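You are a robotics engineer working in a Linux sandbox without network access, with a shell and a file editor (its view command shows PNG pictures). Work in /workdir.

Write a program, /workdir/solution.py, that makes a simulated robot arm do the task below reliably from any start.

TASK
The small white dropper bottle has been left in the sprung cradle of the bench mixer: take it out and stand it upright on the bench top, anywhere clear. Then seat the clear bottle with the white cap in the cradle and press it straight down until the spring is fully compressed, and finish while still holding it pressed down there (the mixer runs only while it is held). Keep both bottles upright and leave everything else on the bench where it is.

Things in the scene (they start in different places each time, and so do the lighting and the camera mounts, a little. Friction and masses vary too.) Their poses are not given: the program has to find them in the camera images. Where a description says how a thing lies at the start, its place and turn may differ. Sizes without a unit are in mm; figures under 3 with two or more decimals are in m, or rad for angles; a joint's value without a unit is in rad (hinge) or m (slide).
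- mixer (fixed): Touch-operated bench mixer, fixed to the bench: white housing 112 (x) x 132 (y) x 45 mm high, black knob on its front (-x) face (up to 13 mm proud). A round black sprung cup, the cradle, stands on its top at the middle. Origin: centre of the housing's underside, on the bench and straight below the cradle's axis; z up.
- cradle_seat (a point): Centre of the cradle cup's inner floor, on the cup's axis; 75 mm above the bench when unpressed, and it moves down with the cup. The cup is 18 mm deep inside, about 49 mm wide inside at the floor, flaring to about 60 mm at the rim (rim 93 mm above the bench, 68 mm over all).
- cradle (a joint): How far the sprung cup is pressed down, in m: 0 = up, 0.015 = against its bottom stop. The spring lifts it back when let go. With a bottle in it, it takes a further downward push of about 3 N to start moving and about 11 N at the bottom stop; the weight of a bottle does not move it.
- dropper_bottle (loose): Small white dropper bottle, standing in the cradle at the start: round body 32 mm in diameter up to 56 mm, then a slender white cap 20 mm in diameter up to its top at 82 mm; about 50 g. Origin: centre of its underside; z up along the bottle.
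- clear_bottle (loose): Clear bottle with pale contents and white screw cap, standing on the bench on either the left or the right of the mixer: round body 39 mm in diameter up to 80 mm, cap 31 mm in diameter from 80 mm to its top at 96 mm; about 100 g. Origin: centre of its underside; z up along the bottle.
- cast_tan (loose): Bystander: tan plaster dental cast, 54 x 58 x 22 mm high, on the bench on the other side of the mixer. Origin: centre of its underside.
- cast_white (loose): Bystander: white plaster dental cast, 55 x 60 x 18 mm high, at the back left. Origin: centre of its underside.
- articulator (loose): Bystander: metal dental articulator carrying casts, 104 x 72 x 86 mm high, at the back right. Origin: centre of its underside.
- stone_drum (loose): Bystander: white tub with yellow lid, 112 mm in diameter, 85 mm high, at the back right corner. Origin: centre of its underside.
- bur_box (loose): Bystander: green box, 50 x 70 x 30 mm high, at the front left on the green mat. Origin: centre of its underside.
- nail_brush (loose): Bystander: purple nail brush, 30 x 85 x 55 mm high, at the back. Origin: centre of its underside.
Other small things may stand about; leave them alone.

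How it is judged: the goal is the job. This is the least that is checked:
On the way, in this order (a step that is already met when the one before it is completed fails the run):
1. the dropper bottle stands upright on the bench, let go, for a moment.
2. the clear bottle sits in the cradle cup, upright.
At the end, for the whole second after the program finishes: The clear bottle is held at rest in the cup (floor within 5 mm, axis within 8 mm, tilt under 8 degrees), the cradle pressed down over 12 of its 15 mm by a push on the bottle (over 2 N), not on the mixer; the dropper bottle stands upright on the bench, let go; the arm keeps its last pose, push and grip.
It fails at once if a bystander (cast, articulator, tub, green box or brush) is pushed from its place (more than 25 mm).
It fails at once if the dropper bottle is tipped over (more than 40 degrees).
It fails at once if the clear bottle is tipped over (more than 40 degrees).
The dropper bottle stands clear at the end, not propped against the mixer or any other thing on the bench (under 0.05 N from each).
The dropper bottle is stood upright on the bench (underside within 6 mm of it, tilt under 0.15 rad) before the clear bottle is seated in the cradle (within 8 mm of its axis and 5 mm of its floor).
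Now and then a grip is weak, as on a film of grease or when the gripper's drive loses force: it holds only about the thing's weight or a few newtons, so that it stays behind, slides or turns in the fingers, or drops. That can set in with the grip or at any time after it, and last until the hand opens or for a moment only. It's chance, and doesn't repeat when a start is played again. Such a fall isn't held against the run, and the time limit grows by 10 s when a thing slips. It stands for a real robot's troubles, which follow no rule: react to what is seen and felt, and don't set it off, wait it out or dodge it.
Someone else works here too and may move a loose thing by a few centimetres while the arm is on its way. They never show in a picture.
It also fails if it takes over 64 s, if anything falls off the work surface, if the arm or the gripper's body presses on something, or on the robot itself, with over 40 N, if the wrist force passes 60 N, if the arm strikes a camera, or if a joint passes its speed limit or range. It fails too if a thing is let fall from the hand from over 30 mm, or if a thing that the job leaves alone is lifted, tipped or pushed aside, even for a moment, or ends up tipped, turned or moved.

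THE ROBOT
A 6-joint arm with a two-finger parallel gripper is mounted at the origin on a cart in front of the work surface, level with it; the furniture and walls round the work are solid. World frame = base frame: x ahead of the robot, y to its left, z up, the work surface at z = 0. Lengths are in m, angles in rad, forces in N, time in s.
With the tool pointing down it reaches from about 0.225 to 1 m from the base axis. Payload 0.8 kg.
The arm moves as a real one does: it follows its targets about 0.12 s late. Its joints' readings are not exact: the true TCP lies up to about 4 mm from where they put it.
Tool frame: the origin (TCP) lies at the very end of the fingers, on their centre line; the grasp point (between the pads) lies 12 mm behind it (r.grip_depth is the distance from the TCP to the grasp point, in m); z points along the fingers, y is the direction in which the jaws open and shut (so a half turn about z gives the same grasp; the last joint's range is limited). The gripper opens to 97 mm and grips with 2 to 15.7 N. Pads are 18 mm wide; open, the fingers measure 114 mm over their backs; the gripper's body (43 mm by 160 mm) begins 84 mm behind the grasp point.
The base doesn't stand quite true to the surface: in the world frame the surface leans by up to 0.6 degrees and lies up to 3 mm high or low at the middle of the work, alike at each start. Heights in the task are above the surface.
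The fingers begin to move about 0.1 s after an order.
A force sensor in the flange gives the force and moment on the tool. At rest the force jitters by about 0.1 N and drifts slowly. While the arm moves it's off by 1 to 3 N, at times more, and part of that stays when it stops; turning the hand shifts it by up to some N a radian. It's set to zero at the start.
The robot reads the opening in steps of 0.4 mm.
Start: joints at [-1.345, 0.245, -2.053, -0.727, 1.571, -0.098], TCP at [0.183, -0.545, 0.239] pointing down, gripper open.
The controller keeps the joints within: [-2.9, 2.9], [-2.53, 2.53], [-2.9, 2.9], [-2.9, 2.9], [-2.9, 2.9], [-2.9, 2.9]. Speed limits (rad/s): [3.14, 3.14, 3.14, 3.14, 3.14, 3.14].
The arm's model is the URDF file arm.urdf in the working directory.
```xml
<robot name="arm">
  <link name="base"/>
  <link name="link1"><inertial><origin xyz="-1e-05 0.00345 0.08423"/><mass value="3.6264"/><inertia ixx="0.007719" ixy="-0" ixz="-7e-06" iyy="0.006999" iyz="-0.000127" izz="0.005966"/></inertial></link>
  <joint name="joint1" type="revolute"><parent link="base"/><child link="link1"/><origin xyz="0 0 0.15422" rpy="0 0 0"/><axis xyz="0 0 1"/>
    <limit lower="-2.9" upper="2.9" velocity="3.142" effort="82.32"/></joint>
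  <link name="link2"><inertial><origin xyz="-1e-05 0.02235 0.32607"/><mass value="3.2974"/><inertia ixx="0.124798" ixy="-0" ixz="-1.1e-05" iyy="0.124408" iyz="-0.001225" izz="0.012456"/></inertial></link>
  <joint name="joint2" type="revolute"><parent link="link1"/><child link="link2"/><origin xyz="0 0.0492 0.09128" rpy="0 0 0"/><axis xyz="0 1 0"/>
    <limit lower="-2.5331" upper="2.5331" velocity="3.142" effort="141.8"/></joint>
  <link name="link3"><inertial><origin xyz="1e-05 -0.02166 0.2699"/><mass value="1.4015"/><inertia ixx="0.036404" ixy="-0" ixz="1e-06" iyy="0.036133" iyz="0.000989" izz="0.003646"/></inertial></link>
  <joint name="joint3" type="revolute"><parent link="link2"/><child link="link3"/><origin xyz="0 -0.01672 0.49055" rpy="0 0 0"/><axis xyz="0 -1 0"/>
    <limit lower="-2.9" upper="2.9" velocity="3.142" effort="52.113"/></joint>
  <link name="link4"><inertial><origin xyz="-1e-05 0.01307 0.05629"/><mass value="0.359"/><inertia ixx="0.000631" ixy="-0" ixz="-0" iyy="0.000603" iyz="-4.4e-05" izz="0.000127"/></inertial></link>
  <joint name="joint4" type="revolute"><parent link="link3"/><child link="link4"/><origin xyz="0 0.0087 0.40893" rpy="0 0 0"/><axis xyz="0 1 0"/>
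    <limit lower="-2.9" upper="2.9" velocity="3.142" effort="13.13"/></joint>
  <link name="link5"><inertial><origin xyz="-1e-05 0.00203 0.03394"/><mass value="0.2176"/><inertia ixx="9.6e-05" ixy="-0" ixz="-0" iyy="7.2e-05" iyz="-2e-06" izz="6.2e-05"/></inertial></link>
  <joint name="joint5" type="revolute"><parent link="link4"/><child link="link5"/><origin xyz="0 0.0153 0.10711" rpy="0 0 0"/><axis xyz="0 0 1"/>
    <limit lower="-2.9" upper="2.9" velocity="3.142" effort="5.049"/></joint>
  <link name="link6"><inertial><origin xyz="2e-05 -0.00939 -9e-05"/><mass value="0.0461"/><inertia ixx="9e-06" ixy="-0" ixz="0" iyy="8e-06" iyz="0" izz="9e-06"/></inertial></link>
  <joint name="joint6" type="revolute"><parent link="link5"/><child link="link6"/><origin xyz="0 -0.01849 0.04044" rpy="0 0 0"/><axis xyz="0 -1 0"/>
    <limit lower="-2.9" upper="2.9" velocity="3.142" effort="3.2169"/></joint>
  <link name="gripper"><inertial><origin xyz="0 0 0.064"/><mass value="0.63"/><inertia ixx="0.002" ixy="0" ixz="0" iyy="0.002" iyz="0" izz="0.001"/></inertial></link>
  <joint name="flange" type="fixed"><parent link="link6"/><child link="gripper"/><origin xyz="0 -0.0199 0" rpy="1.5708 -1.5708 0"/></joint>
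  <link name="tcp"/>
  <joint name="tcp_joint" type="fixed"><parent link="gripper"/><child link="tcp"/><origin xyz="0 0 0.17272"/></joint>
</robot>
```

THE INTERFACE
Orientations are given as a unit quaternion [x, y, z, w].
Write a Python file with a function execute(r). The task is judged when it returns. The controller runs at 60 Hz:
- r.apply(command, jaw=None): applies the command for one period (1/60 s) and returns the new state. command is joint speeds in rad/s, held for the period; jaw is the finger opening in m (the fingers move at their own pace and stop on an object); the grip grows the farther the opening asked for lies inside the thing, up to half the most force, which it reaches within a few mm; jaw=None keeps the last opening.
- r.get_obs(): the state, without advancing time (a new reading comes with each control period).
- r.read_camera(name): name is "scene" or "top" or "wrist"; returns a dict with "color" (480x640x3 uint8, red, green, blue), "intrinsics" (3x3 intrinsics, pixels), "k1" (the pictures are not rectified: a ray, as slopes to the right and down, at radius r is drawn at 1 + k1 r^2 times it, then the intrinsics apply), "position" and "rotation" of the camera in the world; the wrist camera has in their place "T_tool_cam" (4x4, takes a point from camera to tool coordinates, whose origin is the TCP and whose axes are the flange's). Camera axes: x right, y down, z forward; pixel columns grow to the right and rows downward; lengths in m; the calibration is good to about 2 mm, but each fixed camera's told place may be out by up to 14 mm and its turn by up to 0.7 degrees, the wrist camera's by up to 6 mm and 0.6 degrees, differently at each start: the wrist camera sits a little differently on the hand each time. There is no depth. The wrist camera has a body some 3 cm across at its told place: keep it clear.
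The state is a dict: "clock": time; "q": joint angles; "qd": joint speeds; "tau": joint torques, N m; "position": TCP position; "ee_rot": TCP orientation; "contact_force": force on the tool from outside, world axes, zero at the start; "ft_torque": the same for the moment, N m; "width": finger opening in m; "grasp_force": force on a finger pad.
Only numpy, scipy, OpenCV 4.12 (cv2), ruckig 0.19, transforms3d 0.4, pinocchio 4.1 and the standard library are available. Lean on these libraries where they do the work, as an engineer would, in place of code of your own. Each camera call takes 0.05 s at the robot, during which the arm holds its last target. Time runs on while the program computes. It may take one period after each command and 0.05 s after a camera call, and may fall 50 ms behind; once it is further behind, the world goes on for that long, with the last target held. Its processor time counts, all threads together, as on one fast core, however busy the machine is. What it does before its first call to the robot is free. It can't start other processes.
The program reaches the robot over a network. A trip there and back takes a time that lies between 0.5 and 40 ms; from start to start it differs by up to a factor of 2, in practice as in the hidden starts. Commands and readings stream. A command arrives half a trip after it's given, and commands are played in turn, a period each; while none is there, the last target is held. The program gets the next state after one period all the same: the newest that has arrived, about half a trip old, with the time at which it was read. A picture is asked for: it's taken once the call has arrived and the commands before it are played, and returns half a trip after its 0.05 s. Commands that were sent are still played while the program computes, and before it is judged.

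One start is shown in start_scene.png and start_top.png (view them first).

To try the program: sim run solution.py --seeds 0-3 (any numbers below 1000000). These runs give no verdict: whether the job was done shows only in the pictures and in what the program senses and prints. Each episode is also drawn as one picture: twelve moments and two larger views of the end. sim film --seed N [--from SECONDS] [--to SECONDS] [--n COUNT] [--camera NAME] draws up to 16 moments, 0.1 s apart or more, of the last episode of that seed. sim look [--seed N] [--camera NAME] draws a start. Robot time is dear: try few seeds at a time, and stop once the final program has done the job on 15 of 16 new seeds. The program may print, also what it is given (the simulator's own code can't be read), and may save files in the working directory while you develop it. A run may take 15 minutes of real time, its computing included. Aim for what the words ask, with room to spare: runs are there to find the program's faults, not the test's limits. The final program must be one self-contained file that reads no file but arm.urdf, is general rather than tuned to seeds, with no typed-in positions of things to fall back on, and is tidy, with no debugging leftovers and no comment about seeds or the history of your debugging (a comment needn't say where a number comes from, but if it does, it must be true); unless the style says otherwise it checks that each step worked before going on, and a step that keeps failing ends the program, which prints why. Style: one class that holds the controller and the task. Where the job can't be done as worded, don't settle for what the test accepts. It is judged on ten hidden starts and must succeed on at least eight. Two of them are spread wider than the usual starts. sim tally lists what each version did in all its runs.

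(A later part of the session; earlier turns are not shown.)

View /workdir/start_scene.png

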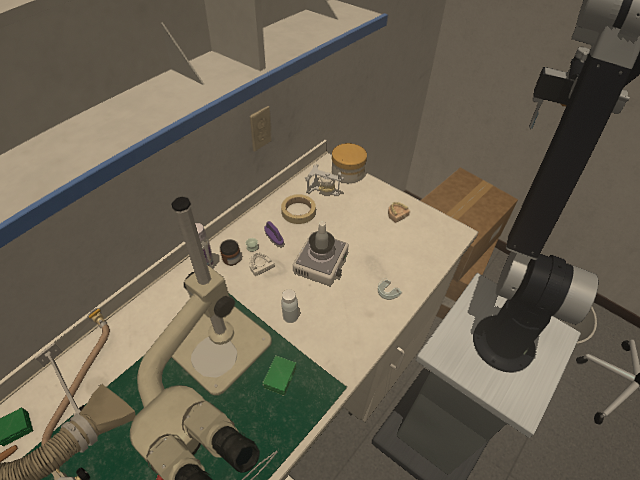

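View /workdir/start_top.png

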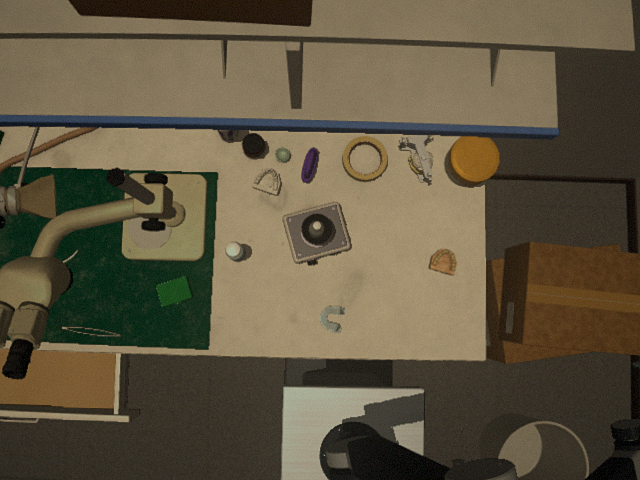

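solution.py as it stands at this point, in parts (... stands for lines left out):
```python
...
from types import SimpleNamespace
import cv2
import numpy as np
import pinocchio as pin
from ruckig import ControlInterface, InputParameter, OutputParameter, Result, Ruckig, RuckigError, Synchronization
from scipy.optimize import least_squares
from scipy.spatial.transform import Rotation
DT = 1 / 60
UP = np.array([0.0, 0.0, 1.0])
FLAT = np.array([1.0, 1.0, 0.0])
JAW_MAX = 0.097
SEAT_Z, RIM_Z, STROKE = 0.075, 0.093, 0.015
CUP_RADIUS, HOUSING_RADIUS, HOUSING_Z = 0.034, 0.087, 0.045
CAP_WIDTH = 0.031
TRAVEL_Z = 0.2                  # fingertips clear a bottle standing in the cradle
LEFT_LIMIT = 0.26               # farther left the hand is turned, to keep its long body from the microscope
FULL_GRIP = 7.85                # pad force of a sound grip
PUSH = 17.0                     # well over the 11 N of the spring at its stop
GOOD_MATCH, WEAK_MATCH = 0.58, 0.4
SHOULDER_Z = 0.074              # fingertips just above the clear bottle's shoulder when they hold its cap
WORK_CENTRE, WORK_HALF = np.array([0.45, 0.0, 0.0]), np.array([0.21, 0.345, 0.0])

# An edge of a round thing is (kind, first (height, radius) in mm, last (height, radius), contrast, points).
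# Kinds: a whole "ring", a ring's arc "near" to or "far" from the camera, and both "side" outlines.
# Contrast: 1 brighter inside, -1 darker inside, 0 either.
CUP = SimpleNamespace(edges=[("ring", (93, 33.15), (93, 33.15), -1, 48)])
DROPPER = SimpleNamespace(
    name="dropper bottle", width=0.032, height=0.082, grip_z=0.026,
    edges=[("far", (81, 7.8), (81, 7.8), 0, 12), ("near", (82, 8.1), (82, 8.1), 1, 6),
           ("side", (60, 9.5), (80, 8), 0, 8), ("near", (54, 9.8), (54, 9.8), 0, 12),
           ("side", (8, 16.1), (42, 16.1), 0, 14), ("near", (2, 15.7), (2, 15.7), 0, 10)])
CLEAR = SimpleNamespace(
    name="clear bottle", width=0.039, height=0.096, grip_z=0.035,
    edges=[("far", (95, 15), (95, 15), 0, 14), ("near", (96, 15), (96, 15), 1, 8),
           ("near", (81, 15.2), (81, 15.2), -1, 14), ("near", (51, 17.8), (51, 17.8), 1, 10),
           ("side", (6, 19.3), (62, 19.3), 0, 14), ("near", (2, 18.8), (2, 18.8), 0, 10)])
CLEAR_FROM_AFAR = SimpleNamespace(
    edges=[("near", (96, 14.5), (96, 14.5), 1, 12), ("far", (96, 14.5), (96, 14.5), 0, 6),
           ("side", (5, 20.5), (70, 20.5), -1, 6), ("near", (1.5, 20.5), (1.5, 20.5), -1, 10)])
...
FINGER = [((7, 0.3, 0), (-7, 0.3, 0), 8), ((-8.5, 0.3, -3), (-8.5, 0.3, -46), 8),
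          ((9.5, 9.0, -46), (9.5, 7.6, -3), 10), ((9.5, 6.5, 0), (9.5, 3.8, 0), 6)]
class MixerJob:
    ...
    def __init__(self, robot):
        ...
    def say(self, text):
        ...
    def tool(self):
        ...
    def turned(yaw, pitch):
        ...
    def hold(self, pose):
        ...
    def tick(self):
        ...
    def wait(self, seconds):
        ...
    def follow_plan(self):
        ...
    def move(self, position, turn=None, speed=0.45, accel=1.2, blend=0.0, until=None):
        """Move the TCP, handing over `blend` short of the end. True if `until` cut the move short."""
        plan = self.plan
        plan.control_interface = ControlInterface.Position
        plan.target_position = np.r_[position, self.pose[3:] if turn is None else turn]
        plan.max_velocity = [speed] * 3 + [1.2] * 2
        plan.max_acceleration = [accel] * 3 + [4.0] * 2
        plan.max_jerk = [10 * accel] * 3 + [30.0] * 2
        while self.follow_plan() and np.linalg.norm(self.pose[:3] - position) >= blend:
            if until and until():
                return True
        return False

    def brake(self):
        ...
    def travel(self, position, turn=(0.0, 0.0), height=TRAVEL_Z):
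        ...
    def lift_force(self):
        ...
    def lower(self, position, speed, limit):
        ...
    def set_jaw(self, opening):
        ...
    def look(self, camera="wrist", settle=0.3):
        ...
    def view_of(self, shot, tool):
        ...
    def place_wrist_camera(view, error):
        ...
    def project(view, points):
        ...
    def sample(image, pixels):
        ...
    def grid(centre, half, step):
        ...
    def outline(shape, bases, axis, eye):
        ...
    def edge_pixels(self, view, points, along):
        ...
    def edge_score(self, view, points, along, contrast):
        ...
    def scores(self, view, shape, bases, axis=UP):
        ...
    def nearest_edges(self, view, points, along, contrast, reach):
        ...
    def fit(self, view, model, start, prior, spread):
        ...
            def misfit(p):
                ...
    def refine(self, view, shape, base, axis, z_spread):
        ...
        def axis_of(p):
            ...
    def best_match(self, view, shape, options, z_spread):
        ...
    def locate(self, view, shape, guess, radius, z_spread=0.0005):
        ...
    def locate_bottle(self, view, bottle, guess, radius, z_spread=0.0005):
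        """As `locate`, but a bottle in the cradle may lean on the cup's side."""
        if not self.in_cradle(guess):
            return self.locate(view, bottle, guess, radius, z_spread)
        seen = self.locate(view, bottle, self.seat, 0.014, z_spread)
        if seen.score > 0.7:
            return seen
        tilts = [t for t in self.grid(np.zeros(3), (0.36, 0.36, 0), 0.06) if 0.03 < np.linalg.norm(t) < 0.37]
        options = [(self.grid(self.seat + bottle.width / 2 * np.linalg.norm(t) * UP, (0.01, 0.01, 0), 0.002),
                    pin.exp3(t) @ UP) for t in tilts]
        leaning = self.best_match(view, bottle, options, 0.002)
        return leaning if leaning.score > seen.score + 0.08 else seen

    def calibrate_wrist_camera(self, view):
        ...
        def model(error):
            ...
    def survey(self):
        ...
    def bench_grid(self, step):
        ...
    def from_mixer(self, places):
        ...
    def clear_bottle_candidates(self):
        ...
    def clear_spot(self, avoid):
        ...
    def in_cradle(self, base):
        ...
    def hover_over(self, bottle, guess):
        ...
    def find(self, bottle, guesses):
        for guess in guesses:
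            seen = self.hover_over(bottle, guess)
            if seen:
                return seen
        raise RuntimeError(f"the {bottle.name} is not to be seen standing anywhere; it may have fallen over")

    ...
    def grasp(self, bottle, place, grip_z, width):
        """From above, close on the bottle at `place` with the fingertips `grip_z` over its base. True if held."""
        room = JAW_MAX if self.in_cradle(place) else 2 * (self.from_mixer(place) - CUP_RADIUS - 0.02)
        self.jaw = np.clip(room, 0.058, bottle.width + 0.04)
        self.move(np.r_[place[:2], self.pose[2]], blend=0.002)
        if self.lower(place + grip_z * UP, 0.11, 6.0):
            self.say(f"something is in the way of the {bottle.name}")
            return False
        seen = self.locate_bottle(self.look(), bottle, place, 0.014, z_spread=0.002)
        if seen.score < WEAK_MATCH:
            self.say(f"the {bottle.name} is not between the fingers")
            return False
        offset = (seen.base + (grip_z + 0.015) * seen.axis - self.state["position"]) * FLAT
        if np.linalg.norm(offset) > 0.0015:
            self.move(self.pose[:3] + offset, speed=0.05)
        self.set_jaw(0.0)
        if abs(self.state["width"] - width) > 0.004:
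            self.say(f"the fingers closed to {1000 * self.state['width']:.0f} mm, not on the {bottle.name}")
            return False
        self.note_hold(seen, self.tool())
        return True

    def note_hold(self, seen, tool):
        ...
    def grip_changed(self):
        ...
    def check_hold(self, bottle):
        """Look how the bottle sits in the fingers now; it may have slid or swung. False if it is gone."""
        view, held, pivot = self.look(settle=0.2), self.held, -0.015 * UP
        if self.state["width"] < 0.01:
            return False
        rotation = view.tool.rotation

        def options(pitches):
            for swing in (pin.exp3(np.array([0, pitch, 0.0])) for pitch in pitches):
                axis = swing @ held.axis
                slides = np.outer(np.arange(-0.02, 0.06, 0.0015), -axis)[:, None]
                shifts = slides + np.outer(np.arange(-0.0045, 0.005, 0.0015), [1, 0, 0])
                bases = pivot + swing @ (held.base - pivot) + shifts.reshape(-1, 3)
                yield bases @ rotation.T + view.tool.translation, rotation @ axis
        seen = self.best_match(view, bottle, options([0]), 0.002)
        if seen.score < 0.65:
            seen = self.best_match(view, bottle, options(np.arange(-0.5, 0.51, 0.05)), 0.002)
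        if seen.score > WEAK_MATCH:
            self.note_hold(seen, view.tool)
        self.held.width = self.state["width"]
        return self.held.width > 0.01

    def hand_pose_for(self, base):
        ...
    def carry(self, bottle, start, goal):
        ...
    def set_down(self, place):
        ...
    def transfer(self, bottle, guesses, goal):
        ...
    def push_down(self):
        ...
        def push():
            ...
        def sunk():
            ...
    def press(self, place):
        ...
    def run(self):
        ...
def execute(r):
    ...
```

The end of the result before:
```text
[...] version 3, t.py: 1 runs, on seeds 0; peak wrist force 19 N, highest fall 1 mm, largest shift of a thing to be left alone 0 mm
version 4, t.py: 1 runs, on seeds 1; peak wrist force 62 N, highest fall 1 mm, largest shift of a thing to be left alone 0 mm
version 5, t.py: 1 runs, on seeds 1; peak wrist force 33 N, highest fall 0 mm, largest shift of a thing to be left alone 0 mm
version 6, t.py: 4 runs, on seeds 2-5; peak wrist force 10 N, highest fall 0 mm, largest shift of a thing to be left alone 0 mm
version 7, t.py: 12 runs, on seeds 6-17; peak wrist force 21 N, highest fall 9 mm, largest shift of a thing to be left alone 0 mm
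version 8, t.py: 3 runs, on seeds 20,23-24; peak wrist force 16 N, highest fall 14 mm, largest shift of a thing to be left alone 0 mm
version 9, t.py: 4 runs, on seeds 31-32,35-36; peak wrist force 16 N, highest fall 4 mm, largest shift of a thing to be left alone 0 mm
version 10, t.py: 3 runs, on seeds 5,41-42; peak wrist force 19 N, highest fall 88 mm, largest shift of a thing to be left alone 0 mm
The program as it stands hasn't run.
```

```bash
cd /workdir; python - <<'E'
s=open('solution.py').read()
def rep(a,b):
    global s
    assert s.count(a)==1,a
    s=s.replace(a,b)
rep("GOOD_MATCH, WEAK_MATCH = 0.58, 0.4","SURE_MATCH, GOOD_MATCH, WEAK_MATCH = 0.72, 0.58, 0.4")
rep("        if seen.score > 0.7:\n","        if seen.score > SURE_MATCH:\n")
rep("leaning if leaning.score > seen.score + 0.08 else seen","leaning if leaning.score > SURE_MATCH else seen")
rep("if seen.score < 0.65:","if seen.score < SURE_MATCH:")
rep('''        view, held, pivot = self.look(settle=0.2), self.held, -0.015 * UP
        if self.state["width"] < 0.01:
            return False
''','''        view, held, pivot = self.look(settle=0.2), self.held, -0.015 * UP
        if self.grip_changed():
            self.set_jaw(0.0)
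            view = self.look(settle=0)
        if self.state["width"] < 0.01:
            return False
''')
rep('''        return self.held.width > 0.01
''','''        return True
''')
rep("is not to be seen standing anywhere; it may have fallen over","is not seen standing where it should be; it may have fallen over")
open('solution.py','w').write(s)
E
cat solution.py; awk 'length>120' solution.py
```

```text
"""Swap the bottles in the bench mixer's cradle and hold the clear one pressed down.

The overhead camera gives rough places and a clear patch of bench. The wrist camera, calibrated
on the fingers, gives exact places by fitting the outlines of the round things to picture edges.
Contacts are found by force.
"""
from types import SimpleNamespace

import cv2
import numpy as np
import pinocchio as pin
from ruckig import ControlInterface, InputParameter, OutputParameter, Result, Ruckig, RuckigError, Synchronization
from scipy.optimize import least_squares
from scipy.spatial.transform import Rotation

DT = 1 / 60
UP = np.array([0.0, 0.0, 1.0])
FLAT = np.array([1.0, 1.0, 0.0])
JAW_MAX = 0.097
SEAT_Z, RIM_Z, STROKE = 0.075, 0.093, 0.015
CUP_RADIUS, HOUSING_RADIUS, HOUSING_Z = 0.034, 0.087, 0.045
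CAP_WIDTH = 0.031
TRAVEL_Z = 0.2                  # fingertips clear a bottle standing in the cradle
LEFT_LIMIT = 0.26               # farther left the hand is turned, to keep its long body from the microscope
FULL_GRIP = 7.85                # pad force of a sound grip
PUSH = 17.0                     # well over the 11 N of the spring at its stop
SURE_MATCH, GOOD_MATCH, WEAK_MATCH = 0.72, 0.58, 0.4
SHOULDER_Z = 0.074              # fingertips just above the clear bottle's shoulder when they hold its cap
WORK_CENTRE, WORK_HALF = np.array([0.45, 0.0, 0.0]), np.array([0.21, 0.345, 0.0])

# An edge of a round thing is (kind, first (height, radius) in mm, last (height, radius), contrast, points).
# Kinds: a whole "ring", a ring's arc "near" to or "far" from the camera, and both "side" outlines.
# Contrast: 1 brighter inside, -1 darker inside, 0 either.
CUP = SimpleNamespace(edges=[("ring", (93, 33.15), (93, 33.15), -1, 48)])
DROPPER = SimpleNamespace(
    name="dropper bottle", width=0.032, height=0.082, grip_z=0.026,
    edges=[("far", (81, 7.8), (81, 7.8), 0, 12), ("near", (82, 8.1), (82, 8.1), 1, 6),
           ("side", (60, 9.5), (80, 8), 0, 8), ("near", (54, 9.8), (54, 9.8), 0, 12),
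           ("side", (8, 16.1), (42, 16.1), 0, 14), ("near", (2, 15.7), (2, 15.7), 0, 10)])
CLEAR = SimpleNamespace(
    name="clear bottle", width=0.039, height=0.096, grip_z=0.035,
    edges=[("far", (95, 15), (95, 15), 0, 14), ("near", (96, 15), (96, 15), 1, 8),
           ("near", (81, 15.2), (81, 15.2), -1, 14), ("near", (51, 17.8), (51, 17.8), 1, 10),
           ("side", (6, 19.3), (62, 19.3), 0, 14), ("near", (2, 18.8), (2, 18.8), 0, 10)])
CLEAR_FROM_AFAR = SimpleNamespace(
    edges=[("near", (96, 14.5), (96, 14.5), 1, 12), ("far", (96, 14.5), (96, 14.5), 0, 6),
           ("side", (5, 20.5), (70, 20.5), -1, 6), ("near", (1.5, 20.5), (1.5, 20.5), -1, 10)])
# Outline of one finger in the tool frame: (start, end) in mm from the middle of the pad's tip, and points.
FINGER = [((7, 0.3, 0), (-7, 0.3, 0), 8), ((-8.5, 0.3, -3), (-8.5, 0.3, -46), 8),
          ((9.5, 9.0, -46), (9.5, 7.6, -3), 10), ((9.5, 6.5, 0), (9.5, 3.8, 0), 6)]


class MixerJob:
    """Controller, perception and task. A hand pose is [x, y, z, yaw, pitch]; pitch 0 points down."""

    def __init__(self, robot):
        self.robot = robot
        self.arm = pin.buildModelFromUrdf("arm.urdf")
        self.arm_data, self.tcp = self.arm.createData(), self.arm.getFrameId("tcp")
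        self.planner, self.plan, self.planned = Ruckig(5, DT), InputParameter(5), OutputParameter(5)
        phase = Synchronization.Phase
        self.plan.per_dof_synchronization = [phase, phase, Synchronization.No, phase, phase]
        self.state = robot.get_obs()
        self.joints = np.array(self.state["q"])
        tool = self.tool()
        self.hold(np.r_[tool.translation, np.arctan2(tool.rotation[1, 0], tool.rotation[0, 0]), 0.0])
        self.jaw = JAW_MAX
        self.mount_error = np.zeros(6)      # shift and turn of the wrist camera from its told place
        self.overhead = self.mixer = self.seat = self.held = None

    def say(self, text):
        print(f"[{self.state['clock']:5.1f} s] {text}")

    # ---------------------------------------------------------------- motion

    def tool(self):
        return pin.SE3(Rotation.from_quat(self.state["ee_rot"]).as_matrix(), np.array(self.state["position"]))

    @staticmethod
    def turned(yaw, pitch):
        return pin.rpy.rpyToMatrix(np.pi, pitch, yaw)

    def hold(self, pose):
        """Make `pose` the target, at rest."""
        self.pose = self.plan.current_position = np.array(pose)
        self.plan.current_velocity = self.plan.current_acceleration = [0.0] * 5

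    def tick(self):
        """Drive the joint targets to the target pose for one control period."""
        rotation, joints = self.turned(*self.pose[3:]), self.joints.copy()
        for _ in range(2):
            jacobian = pin.computeFrameJacobian(self.arm, self.arm_data, joints, self.tcp, pin.LOCAL_WORLD_ALIGNED)
            now = pin.updateFramePlacement(self.arm, self.arm_data, self.tcp)
            error = np.r_[self.pose[:3] - now.translation, pin.log3(rotation @ now.rotation.T)]
            joints += np.linalg.solve(jacobian.T @ jacobian + 1e-6 * np.eye(6), jacobian.T @ error)
        joints = np.clip(joints, self.arm.lowerPositionLimit + 0.03, self.arm.upperPositionLimit - 0.03)
        speeds = (joints - self.joints) / DT
        speeds /= max(1.0, np.abs(speeds).max() / 2.4)
        self.joints += speeds * DT
        self.state = self.robot.apply(speeds, self.jaw)

    def wait(self, seconds):
        for _ in range(round(seconds / DT)):
            self.tick()

    def follow_plan(self):
        for _ in range(10):
            try:
                result = self.planner.update(self.plan, self.planned)
                break
            except RuckigError:     # it rejects a few borderline inputs; slightly different limits cure that
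                self.plan.max_jerk = np.multiply(self.plan.max_jerk, 1.013)
        else:
            raise RuntimeError("no motion could be planned")
        self.planned.pass_to_input(self.plan)
        self.pose = np.array(self.plan.current_position)
        self.tick()
        return result == Result.Working

    def move(self, position, turn=None, speed=0.45, accel=1.2, blend=0.0, until=None):
        """Move the TCP, handing over `blend` short of the end. True if `until` cut the move short."""
        plan = self.plan
        plan.control_interface = ControlInterface.Position
        plan.target_position = np.r_[position, self.pose[3:] if turn is None else turn]
        plan.max_velocity = [speed] * 3 + [1.2] * 2
        plan.max_acceleration = [accel] * 3 + [4.0] * 2
        plan.max_jerk = [10 * accel] * 3 + [30.0] * 2
        while self.follow_plan() and np.linalg.norm(self.pose[:3] - position) >= blend:
            if until and until():
                return True
        return False

    def brake(self):
        self.plan.control_interface = ControlInterface.Velocity
        self.plan.max_acceleration, self.plan.max_jerk = [2.5] * 3 + [6.0] * 2, [40.0] * 5
        while self.follow_plan():
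            pass

    def travel(self, position, turn=(0.0, 0.0), height=TRAVEL_Z):
        """Go up to `height`, across, and down to `position`. Short shifts are made directly."""
        if np.linalg.norm(position[:2] - self.pose[:2]) > 0.05:
            height = max(height, position[2])
            if self.pose[2] < height - 0.02:
                self.move(np.r_[self.pose[:2], height], blend=0.02)
            self.move(np.r_[position[:2], height], turn, blend=0.03)
        elif self.pose[2] < position[2] - 0.02:
            self.move(np.r_[self.pose[:2], position[2]], speed=0.25, blend=0.02)
        self.move(position, turn)

    def lift_force(self):
        return self.state["contact_force"][2]

    def lower(self, position, speed, limit):
        """Descend until the hand is pushed up by `limit` more than now. True if it touched."""
        zero = self.lift_force()
        touched = self.move(position, speed=speed, until=lambda: self.lift_force() > zero + limit)
        if touched:
            self.hold(np.r_[self.pose[:2], self.state["position"][2], self.pose[3:]])
        return touched

    def set_jaw(self, opening):
        """Order an opening and wait until the fingers have stopped."""
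        self.jaw = opening
        widths = []
        while len(widths) < 90 and (len(widths) < 18 or np.ptp(widths[-6:]) > 0.0005):
            self.tick()
            widths.append(self.state["width"])

    # ---------------------------------------------------------------- pictures

    def look(self, camera="wrist", settle=0.3):
        self.wait(settle)
        shot = self.robot.read_camera(camera)
        self.tick()
        return self.view_of(shot, self.tool())

    def view_of(self, shot, tool):
        """A picture with its camera pose and a map of edge directions that ignores edge strength."""
        view = SimpleNamespace(K=shot["intrinsics"], k1=shot["k1"], tool=tool)
        if "T_tool_cam" in shot:
            view.mount, blur, faint = shot["T_tool_cam"], 0.8, 0.012
            self.place_wrist_camera(view, self.mount_error)
        else:
            view.R, view.eye = Rotation.from_quat(shot["rotation"]).as_matrix(), np.array(shot["position"])
            blur, faint = 0.3, 0.04
        view.smooth = cv2.GaussianBlur(shot["color"].astype(np.float32) + 15, (0, 0), 0.7)
        level = cv2.GaussianBlur(np.log(view.smooth), (0, 0), blur)
        gx, gy = (cv2.Sobel(level, cv2.CV_32F, *order, scale=1 / 8) for order in ((1, 0), (0, 1)))
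        mean = np.full((1, 3), 1 / 3, np.float32)
        xx, xy, yy, x, y = (cv2.transform(a, mean) for a in (gx * gx, gx * gy, gy * gy, gx, gy))
        power = xx + yy + faint ** 2
        view.edges = cv2.merge([x / np.sqrt(power), y / np.sqrt(power), (xx - yy) / power, 2 * xy / power])
        return view

    @staticmethod
    def place_wrist_camera(view, error):
        view.R = view.tool.rotation @ view.mount[:3, :3] @ pin.exp3(error[3:])
        view.eye = view.tool.act(view.mount[:3, 3] + error[:3])

    @staticmethod
    def project(view, points):
        local = (points - view.eye) @ view.R
        slopes = local[..., :2] / local[..., 2:]
        slopes *= 1 + view.k1 * np.minimum(slopes[..., :1] ** 2 + slopes[..., 1:] ** 2, 2)
        return slopes * np.diag(view.K)[:2] + view.K[:2, 2]

    @staticmethod
    def sample(image, pixels):
        return cv2.remap(image, pixels.astype(np.float32), None, cv2.INTER_LINEAR)

    @staticmethod
    def grid(centre, half, step):
        axes = [np.arange(-h, h + 1e-9, step) for h in half]
        return centre + np.stack(np.meshgrid(*axes, indexing="ij"), axis=-1).reshape(-1, 3)

    @staticmethod
    def outline(shape, bases, axis, eye):
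        """Points, tangents and contrasts of the edges of `shape`, at each of `bases`, as seen from `eye`."""
        if not hasattr(shape, "table"):
            rows = []
            for kind, first, last, contrast, count in shape.edges:
                for i, s in enumerate((np.arange(count) + 0.5) / count):
                    t = 1.8 * s - 0.9
                    turn, share = {"ring": (2 * np.pi * s, 0), "near": (0, t), "far": (np.pi * (1 + t), -t),
                                   "side": (0, (-1) ** i)}[kind]
                    rows.append((*((1 - s) * np.array(first) + s * np.array(last)) / 1000, contrast, turn, share))
            shape.table = np.array(rows).T
        z, radius, contrast, turn, share = shape.table
        bases = bases[..., None, :]
        toward = eye - bases
        toward -= (toward @ axis)[..., None] * axis
        distance = np.linalg.norm(toward, axis=-1, keepdims=True)
        toward /= distance
        angle = (turn + share * np.arccos(np.minimum(radius / distance[..., 0], 0.7)))[..., None]
        cos, sin, aside = np.cos(angle), np.sin(angle), np.cross(axis, toward)
        points = bases + z[:, None] * axis + radius[:, None] * (cos * toward + sin * aside)
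        along = np.where((np.abs(share) == 1)[:, None], -share[:, None] * axis, cos * aside - sin * toward)
        return points, along, contrast

    def edge_pixels(self, view, points, along):
        pixels = self.project(view, points)
        tangent = self.project(view, points + 1e-4 * along) - pixels
        return pixels, tangent[..., ::-1] * [1, -1] / np.hypot(tangent[..., :1], tangent[..., 1:])

    def edge_score(self, view, points, along, contrast):
        """From 0 for no match to 1 for an outline that lies wholly on edges."""
        pixels, inward = self.edge_pixels(view, points, along)
        edges = self.sample(view.edges, pixels.reshape(-1, len(contrast), 2))
        u, v = inward[..., 0], inward[..., 1]
        signed = contrast * (edges[..., 0] * u + edges[..., 1] * v)
        either = edges[..., 2] * (u * u - v * v) + edges[..., 3] * 2 * u * v
        return np.where(contrast == 0, either, signed * np.abs(signed)).mean(axis=-1)

    def scores(self, view, shape, bases, axis=UP):
        return np.concatenate([self.edge_score(view, *self.outline(shape, part, axis, view.eye))
                               for part in np.array_split(bases, len(bases) // 200 + 1)])

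    def nearest_edges(self, view, points, along, contrast, reach):
        """The strongest edge within `reach` pixels of each point, and its normal weighted by clarity."""
        pixels, inward = self.edge_pixels(view, points, along)
        offsets = np.arange(-reach - 0.5, reach + 0.6, 0.25)
        level = self.sample(view.smooth, pixels[:, None] + offsets[:, None] * inward[:, None]) + 1e-3
        step, contrast = level[:, 4:] - level[:, :-4], contrast[:, None]
        rise = np.where(contrast == 0, np.sqrt((step ** 2).mean(axis=2)), contrast * step.mean(axis=2))
        best, top = rise.argmax(axis=1), rise.max(axis=1)
        weight = np.clip(20 * top / level.mean(axis=(1, 2)) - 0.3, 0, 1) * (best > 0) * (best < rise.shape[1] - 1)
        near = np.abs(np.arange(rise.shape[1]) - best[:, None]) <= 6
        peak = np.maximum(rise - 0.5 * top[:, None], 0) * near + 1e-9
        offset = peak @ offsets[2:-2] / peak.sum(axis=1)
        return pixels + offset[:, None] * inward, inward * weight[:, None]

    def fit(self, view, model, start, prior, spread):
        """Parameters that lay the outline `model(parameters)` on the picture's edges."""
        x = np.array(start, float)
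        for reach in (5, 3, 2):
            pixels, normals = self.nearest_edges(view, *model(x), reach)

            def misfit(p):
                points = model(p)[0]
                return np.r_[((self.project(view, points) - pixels) * normals).sum(axis=1), (p - prior) / spread]
            x = least_squares(misfit, x, x_scale=0.001, loss="soft_l1", f_scale=0.7, max_nfev=6).x
        return x

    def refine(self, view, shape, base, axis, z_spread):
        """Fit a thing's pose from a near guess."""
        def axis_of(p):
            return pin.exp3(np.r_[p[3:], 0]) @ axis
        start, tilt_spread = np.r_[base, 0, 0], 1e-4 if shape is CUP else 0.01
        x = self.fit(view, lambda p: self.outline(shape, p[:3], axis_of(p), view.eye), start, start,
< truncated lines 290-315 >
..._MATCH else seen

    def calibrate_wrist_camera(self, view):
        """Find how the camera sits on the hand from the outline of the fingers; returns the match."""
        points = np.vstack([np.linspace(a, b, n) for a, b, n in FINGER]) / 1000 + [0, self.state["width"] / 2, 0]
        along = np.vstack([np.tile(np.subtract(b, a) / 50, (n, 1)) for a, b, n in FINGER])
        to_world = view.tool.rotation.T
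        points = np.vstack([points, points * [1, -1, 1]]) @ to_world + view.tool.translation
        along = np.vstack([along, along * [-1, 1, -1]]) @ to_world
        contrast = -np.ones(len(points))
        self.place_wrist_camera(view, np.zeros(6))
        shifts = self.grid(np.zeros(3), (0.0096, 0.0096, 0.0096), 0.0012)
        scores = self.edge_score(view, points - (shifts @ to_world)[:, None], along, contrast)

        def model(error):
            self.place_wrist_camera(view, error)
            return points, along, contrast
        self.mount_error = self.fit(view, model, np.r_[shifts[scores.argmax()], 0, 0, 0], np.zeros(6),
                                    np.array([0.01, 0.01, 0.01, 0.003, 0.003, 0.01]))
        return self.edge_score(view, *model(self.mount_error))[0]

    # ---------------------------------------------------------------- finding things

    def survey(self):
        """Find the cradle, calibrate the wrist camera and register the overhead picture on the cradle."""
        self.overhead = self.look("top", settle=0)
        places = self.grid(WORK_CENTRE, WORK_HALF, 0.004)
        rough = places[self.scores(self.overhead, CUP, places).argmax()]
        for shift in ([-0.025, 0, 0], [0.0, 0.02, 0], [-0.05, -0.02, 0]):
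            self.travel(rough + shift + TRAVEL_Z * UP)
            view = self.look()
            if self.calibrate_wrist_camera(view) > GOOD_MATCH:
                cup = self.locate(view, CUP, rough, 0.045, z_spread=0.01)
                if cup.score > GOOD_MATCH:
                    self.mixer, self.seat = cup.base, cup.base + SEAT_Z * UP
                    self.overhead.eye += cup.base - rough
                    return
        raise RuntimeError("the cradle and the fingers could not be made out in the wrist camera")

    def bench_grid(self, step):
        return self.grid(WORK_CENTRE + self.mixer[2] * UP, WORK_HALF, step)

    def from_mixer(self, places):
        return np.linalg.norm((places - self.mixer) * FLAT, axis=-1)

    def clear_bottle_candidates(self):
        """Likely places of the clear bottle in the overhead picture, best first."""
        view, places = self.overhead, self.bench_grid(0.003)
        places = places[self.from_mixer(places) > 0.07]
        scores = self.scores(view, CLEAR_FROM_AFAR, places)
        best = np.argsort(-scores)[:2000]
        bench = np.median(self.sample(view.smooth, self.project(view, places[None, ::10]))[0], axis=0)
        places, scores = places[best], scores[best]
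        disc = self.grid(CLEAR.height * UP, (0.007, 0.007, 0), 0.007)
        cap = np.log((self.sample(view.smooth, self.project(view, places[:, None] + disc)) + 1) / bench)
        scores -= np.clip(-cap.min(axis=(1, 2)) - 0.1, 0, 0.4) + np.minimum(2 * cap.std(axis=1).mean(axis=1), 0.3)
        found = []
        while len(found) < 4:
            found.append(places[scores.argmax()])
            scores[np.linalg.norm(places - found[-1], axis=1) < 0.04] = -np.inf
        return found

    def clear_spot(self, avoid):
        """A bare patch of bench near the mixer and off the way from `avoid` to the mixer."""
        step = 0.003
        places = self.bench_grid(step)
        rows = len(np.unique(places[:, 0]))
        level = np.log(self.sample(self.overhead.smooth, self.project(self.overhead, places.reshape(rows, -1, 3))) + 1)
        level = cv2.GaussianBlur(level, (0, 0), 0.8)
        slope = np.linalg.norm(np.concatenate(np.gradient(level, axis=(0, 1)), axis=2), axis=2)
        odd = np.abs(level - np.median(level, axis=(0, 1))).max(axis=2) > 0.3
        bare = np.pad(~odd & (slope < max(0.02, 3.5 * np.median(slope))), 1).astype(np.uint8)
        room = step * cv2.distanceTransform(bare, cv2.DIST_L2, 5)[1:-1, 1:-1].ravel()
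        route = np.linalg.norm(places[:, None] - np.linspace(self.mixer, avoid, 8), axis=2).min(axis=1)
        room = np.minimum.reduce([room, self.from_mixer(places) - HOUSING_RADIUS, route - 0.05])
        merit = np.minimum(room, 0.07) - 0.1 * self.from_mixer(places)
        merit[(places[:, 0] < 0.29) | (places[:, 0] > self.mixer[0] + 0.03)] = -np.inf
        if room[merit.argmax()] < 0.035:
            raise RuntimeError("there is no clear place on the bench")
        return places[merit.argmax()]

    def in_cradle(self, base):
        return self.from_mixer(base) < 0.014

    def hover_over(self, bottle, guess):
        """Bring the hand over a bottle that stands near `guess`. Returns its pose, or None if none is seen."""
        other_views = [np.array([-0.04, 0.0, 0.03])]        # moves the hand's shadow off the bottle
        offset = np.zeros(3)
        for _ in range(5):
            turn = (-np.pi / 2 if guess[1] > LEFT_LIMIT else 0.0, 0.0)
            self.travel(guess + offset + (bottle.height + 0.025) * UP, turn)
            seen = self.locate_bottle(self.look(), bottle, guess, 0.06)
            if seen.score < GOOD_MATCH:
                if not other_views:
                    break
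                offset = other_views.pop()
                continue
            seen.middle = np.r_[(seen.base + bottle.height / 2 * seen.axis)[:2], guess[2]]
            if np.linalg.norm(seen.middle - guess) < 0.012:
                return seen
            guess = seen.middle
        return None

    def find(self, bottle, guesses):
        for guess in guesses:
            seen = self.hover_over(bottle, guess)
            if seen:
                return seen
        raise RuntimeError(f"the {bottle.name} is not seen standing where it should be; it may have fallen over")

    # ---------------------------------------------------------------- handling

    def grasp(self, bottle, place, grip_z, width):
        """From above, close on the bottle at `place` with the fingertips `grip_z` over its base. True if held."""
        room = JAW_MAX if self.in_cradle(place) else 2 * (self.from_mixer(place) - CUP_RADIUS - 0.02)
        self.jaw = np.clip(room, 0.058, bottle.width + 0.04)
        self.move(np.r_[place[:2], self.pose[2]], blend=0.002)
        if self.lower(place + grip_z * UP, 0.11, 6.0):
            self.say(f"something is in the way of the {bottle.name}")
            return False
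        seen = self.locate_bottle(self.look(), bottle, place, 0.014, z_spread=0.002)
        if seen.score < WEAK_MATCH:
            self.say(f"the {bottle.name} is not between the fingers")
            return False
        offset = (seen.base + (grip_z + 0.015) * seen.axis - self.state["position"]) * FLAT
        if np.linalg.norm(offset) > 0.0015:
            self.move(self.pose[:3] + offset, speed=0.05)
        self.set_jaw(0.0)
        if abs(self.state["width"] - width) > 0.004:
            self.say(f"the fingers closed to {1000 * self.state['width']:.0f} mm, not on the {bottle.name}")
            return False
        self.note_hold(seen, self.tool())
        return True

    def note_hold(self, seen, tool):
        """Keep the held bottle's pose in the tool frame; the pads centre it sideways."""
        axis = tool.rotation.T @ seen.axis * [1, 0, 1]
        self.held = SimpleNamespace(base=tool.actInv(seen.base) * [1, 0, 1], axis=axis / np.linalg.norm(axis),
                                    width=self.state["width"])

    def grip_changed(self):
        return abs(self.state["width"] - self.held.width) > 0.003

    def check_hold(self, bottle):
        """Look how the bottle sits in the fingers now; it may have slid or swung. False if it is gone."""
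        view, held, pivot = self.look(settle=0.2), self.held, -0.015 * UP
        if self.grip_changed():
            self.set_jaw(0.0)
            view = self.look(settle=0)
        if self.state["width"] < 0.01:
            return False
        rotation = view.tool.rotation

        def options(pitches):
            for swing in (pin.exp3(np.array([0, pitch, 0.0])) for pitch in pitches):
                axis = swing @ held.axis
                slides = np.outer(np.arange(-0.02, 0.06, 0.0015), -axis)[:, None]
                shifts = slides + np.outer(np.arange(-0.0045, 0.005, 0.0015), [1, 0, 0])
                bases = pivot + swing @ (held.base - pivot) + shifts.reshape(-1, 3)
                yield bases @ rotation.T + view.tool.translation, rotation @ axis
        seen = self.best_match(view, bottle, options([0]), 0.002)
        if seen.score < SURE_MATCH:
            seen = self.best_match(view, bottle, options(np.arange(-0.5, 0.51, 0.05)), 0.002)
        if seen.score > WEAK_MATCH:
            self.note_hold(seen, view.tool)
        self.held.width = self.state["width"]
        return True

    def hand_pose_for(self, base):
        """TCP position and turn that put the held bottle upright at `base`."""
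        lean = np.arctan2(self.held.axis[0], -self.held.axis[2])
        turn = (self.pose[3], -lean if abs(lean) > 0.06 else 0.0)
        return base - self.turned(*turn) @ self.held.base, turn

    def carry(self, bottle, start, goal):
        """Bring the held bottle over `goal`, or keep it over `start` if the grip fails there.

        Returns the place that it hangs over, or None if it has left the hand.
        """
        grip_z = self.held.base[2]
        self.move(self.pose[:3] + 0.01 * UP, speed=0.08, accel=0.6)
        if not self.check_hold(bottle):
            return None
        if self.held.base[2] > grip_z + 0.004 or self.state["grasp_force"] < 0.8 * FULL_GRIP:
            self.say(f"the grip on the {bottle.name} is weak; taking it anew")
            return start
        for _ in range(5):
            end, turn = self.hand_pose_for(goal + (0.026 if self.in_cradle(goal) else 0.014) * UP)
            top = self.hand_pose_for(self.mixer + (RIM_Z + 0.028) * UP)[0][2]
            legs = [(np.r_[self.pose[:2], top], 0.02), (np.r_[end[:2], top], 0.008), (end, 0.0)]
            if any(self.move(leg, turn, speed=0.35, accel=1.0, blend=blend, until=self.grip_changed)
                   for leg, blend in legs):
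                self.say(f"the {bottle.name} is slipping")
                self.brake()
            if not self.check_hold(bottle):
                return None
            for place in (goal, start):
                if np.linalg.norm((self.pose[:3] - place) * FLAT) < 0.03:
                    return place
        raise RuntimeError(f"the {bottle.name} keeps slipping")

    def set_down(self, place):
        """Lower the held bottle until it stands on `place`."""
        end, turn = self.hand_pose_for(place)
        self.move(np.r_[end[:2], self.pose[2]], turn, speed=0.05)
        if self.pose[2] < end[2] + 0.008 or not self.lower(end + 0.007 * UP, 0.06, 5.0):
            self.wait(0.15)
            self.lower(end - 0.006 * UP, 0.012, 2.5)
        self.wait(0.1)

    def transfer(self, bottle, guesses, goal):
        """Move a bottle that stands at one of `guesses` to `goal`. Returns where it is then seen to stand."""
        for _ in range(6):
            seen = self.find(bottle, guesses)
            start = seen.middle
            if np.linalg.norm(start - goal) < (0.007 if self.in_cradle(goal) else 0.04) and seen.axis[2] > np.cos(0.1):
                return start
            beside_housing = not self.in_cradle(start) and self.from_mixer(start) < HOUSING_RADIUS + 0.065
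            guesses = [start]
            if self.grasp(bottle, start, HOUSING_Z + 0.007 if beside_housing else bottle.grip_z, bottle.width):
                place = self.carry(bottle, start, goal)
                if place is None:
                    self.say(f"the {bottle.name} has left the hand")
                    guesses = sorted([start, goal], key=lambda p: np.linalg.norm(p[:2] - self.pose[:2]))
                else:
                    self.set_down(place)
                    guesses = [place]
            self.set_jaw(max(self.jaw, bottle.width + 0.025))
        raise RuntimeError(f"the {bottle.name} could not be moved")

    def push_down(self):
        """Push the held bottle down to the cradle's stop. If that fails, let the spring up and return False."""
        zero, start = self.lift_force(), np.array(self.state["position"])

        def push():
            return self.lift_force() - zero

        def sunk():
            return start[2] - self.state["position"][2]

        for _ in range(round(6 / DT)):
            if push() > PUSH or sunk() > STROKE + 0.01 or self.grip_changed():
                break
            drift = start[:2] - self.state["position"][:2]       # the arm yields sideways under load
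            self.hold(self.pose + np.r_[0.05 * drift, -DT * (0.012 if push() < 10 else 0.006), 0, 0])
            self.tick()
        self.wait(0.3)
        settled = sunk()
        seen = self.locate(self.look(), CLEAR, self.seat - STROKE * UP, 0.008, z_spread=0.003)
        self.wait(0.1)
        firm = push() > 0.8 * PUSH and abs(sunk() - settled) < 0.0005 and not self.grip_changed()
        down = sunk() > STROKE - 0.002 and seen.base[2] < self.seat[2] - STROKE + 0.003
        upright = seen.score > WEAK_MATCH and seen.axis[2] > np.cos(0.1) and self.from_mixer(seen.base) < 0.007
        if firm and down and upright:
            self.say(f"pushing with {push():.1f} N; the hand went down {1000 * sunk():.1f} mm")
            return True
        self.say(f"the press did not hold (firm: {firm}, down: {down}, upright: {upright})")
        if push() > 2:
            self.move(start, speed=0.02, until=lambda: push() < 2)
            self.hold(np.r_[self.state["position"], self.pose[3:]])
        return False

    def press(self, place):
        """Take the seated bottle by its cap, so that its shoulder backs up the fingertips, and press it."""
        for _ in range(4):
            if self.grasp(CLEAR, place, SHOULDER_Z, CAP_WIDTH) and self.push_down():
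                return
            self.set_jaw(0.065)
            place = self.transfer(CLEAR, [self.seat], self.seat)
        raise RuntimeError("the cradle could not be pressed to its stop")

    def run(self):
        try:
            self.survey()
            candidates = self.clear_bottle_candidates()
            self.transfer(DROPPER, [self.seat], self.clear_spot(candidates[0]))
            self.say("the dropper bottle stands on the bench")
            place = self.transfer(CLEAR, candidates, self.seat)
            self.say("the clear bottle stands in the cradle")
            self.press(place)
            self.say("done: holding the cradle down")
        except RuntimeError as reason:
            self.say(f"giving up: {reason}")


def execute(r):
    MixerJob(r).run()
```

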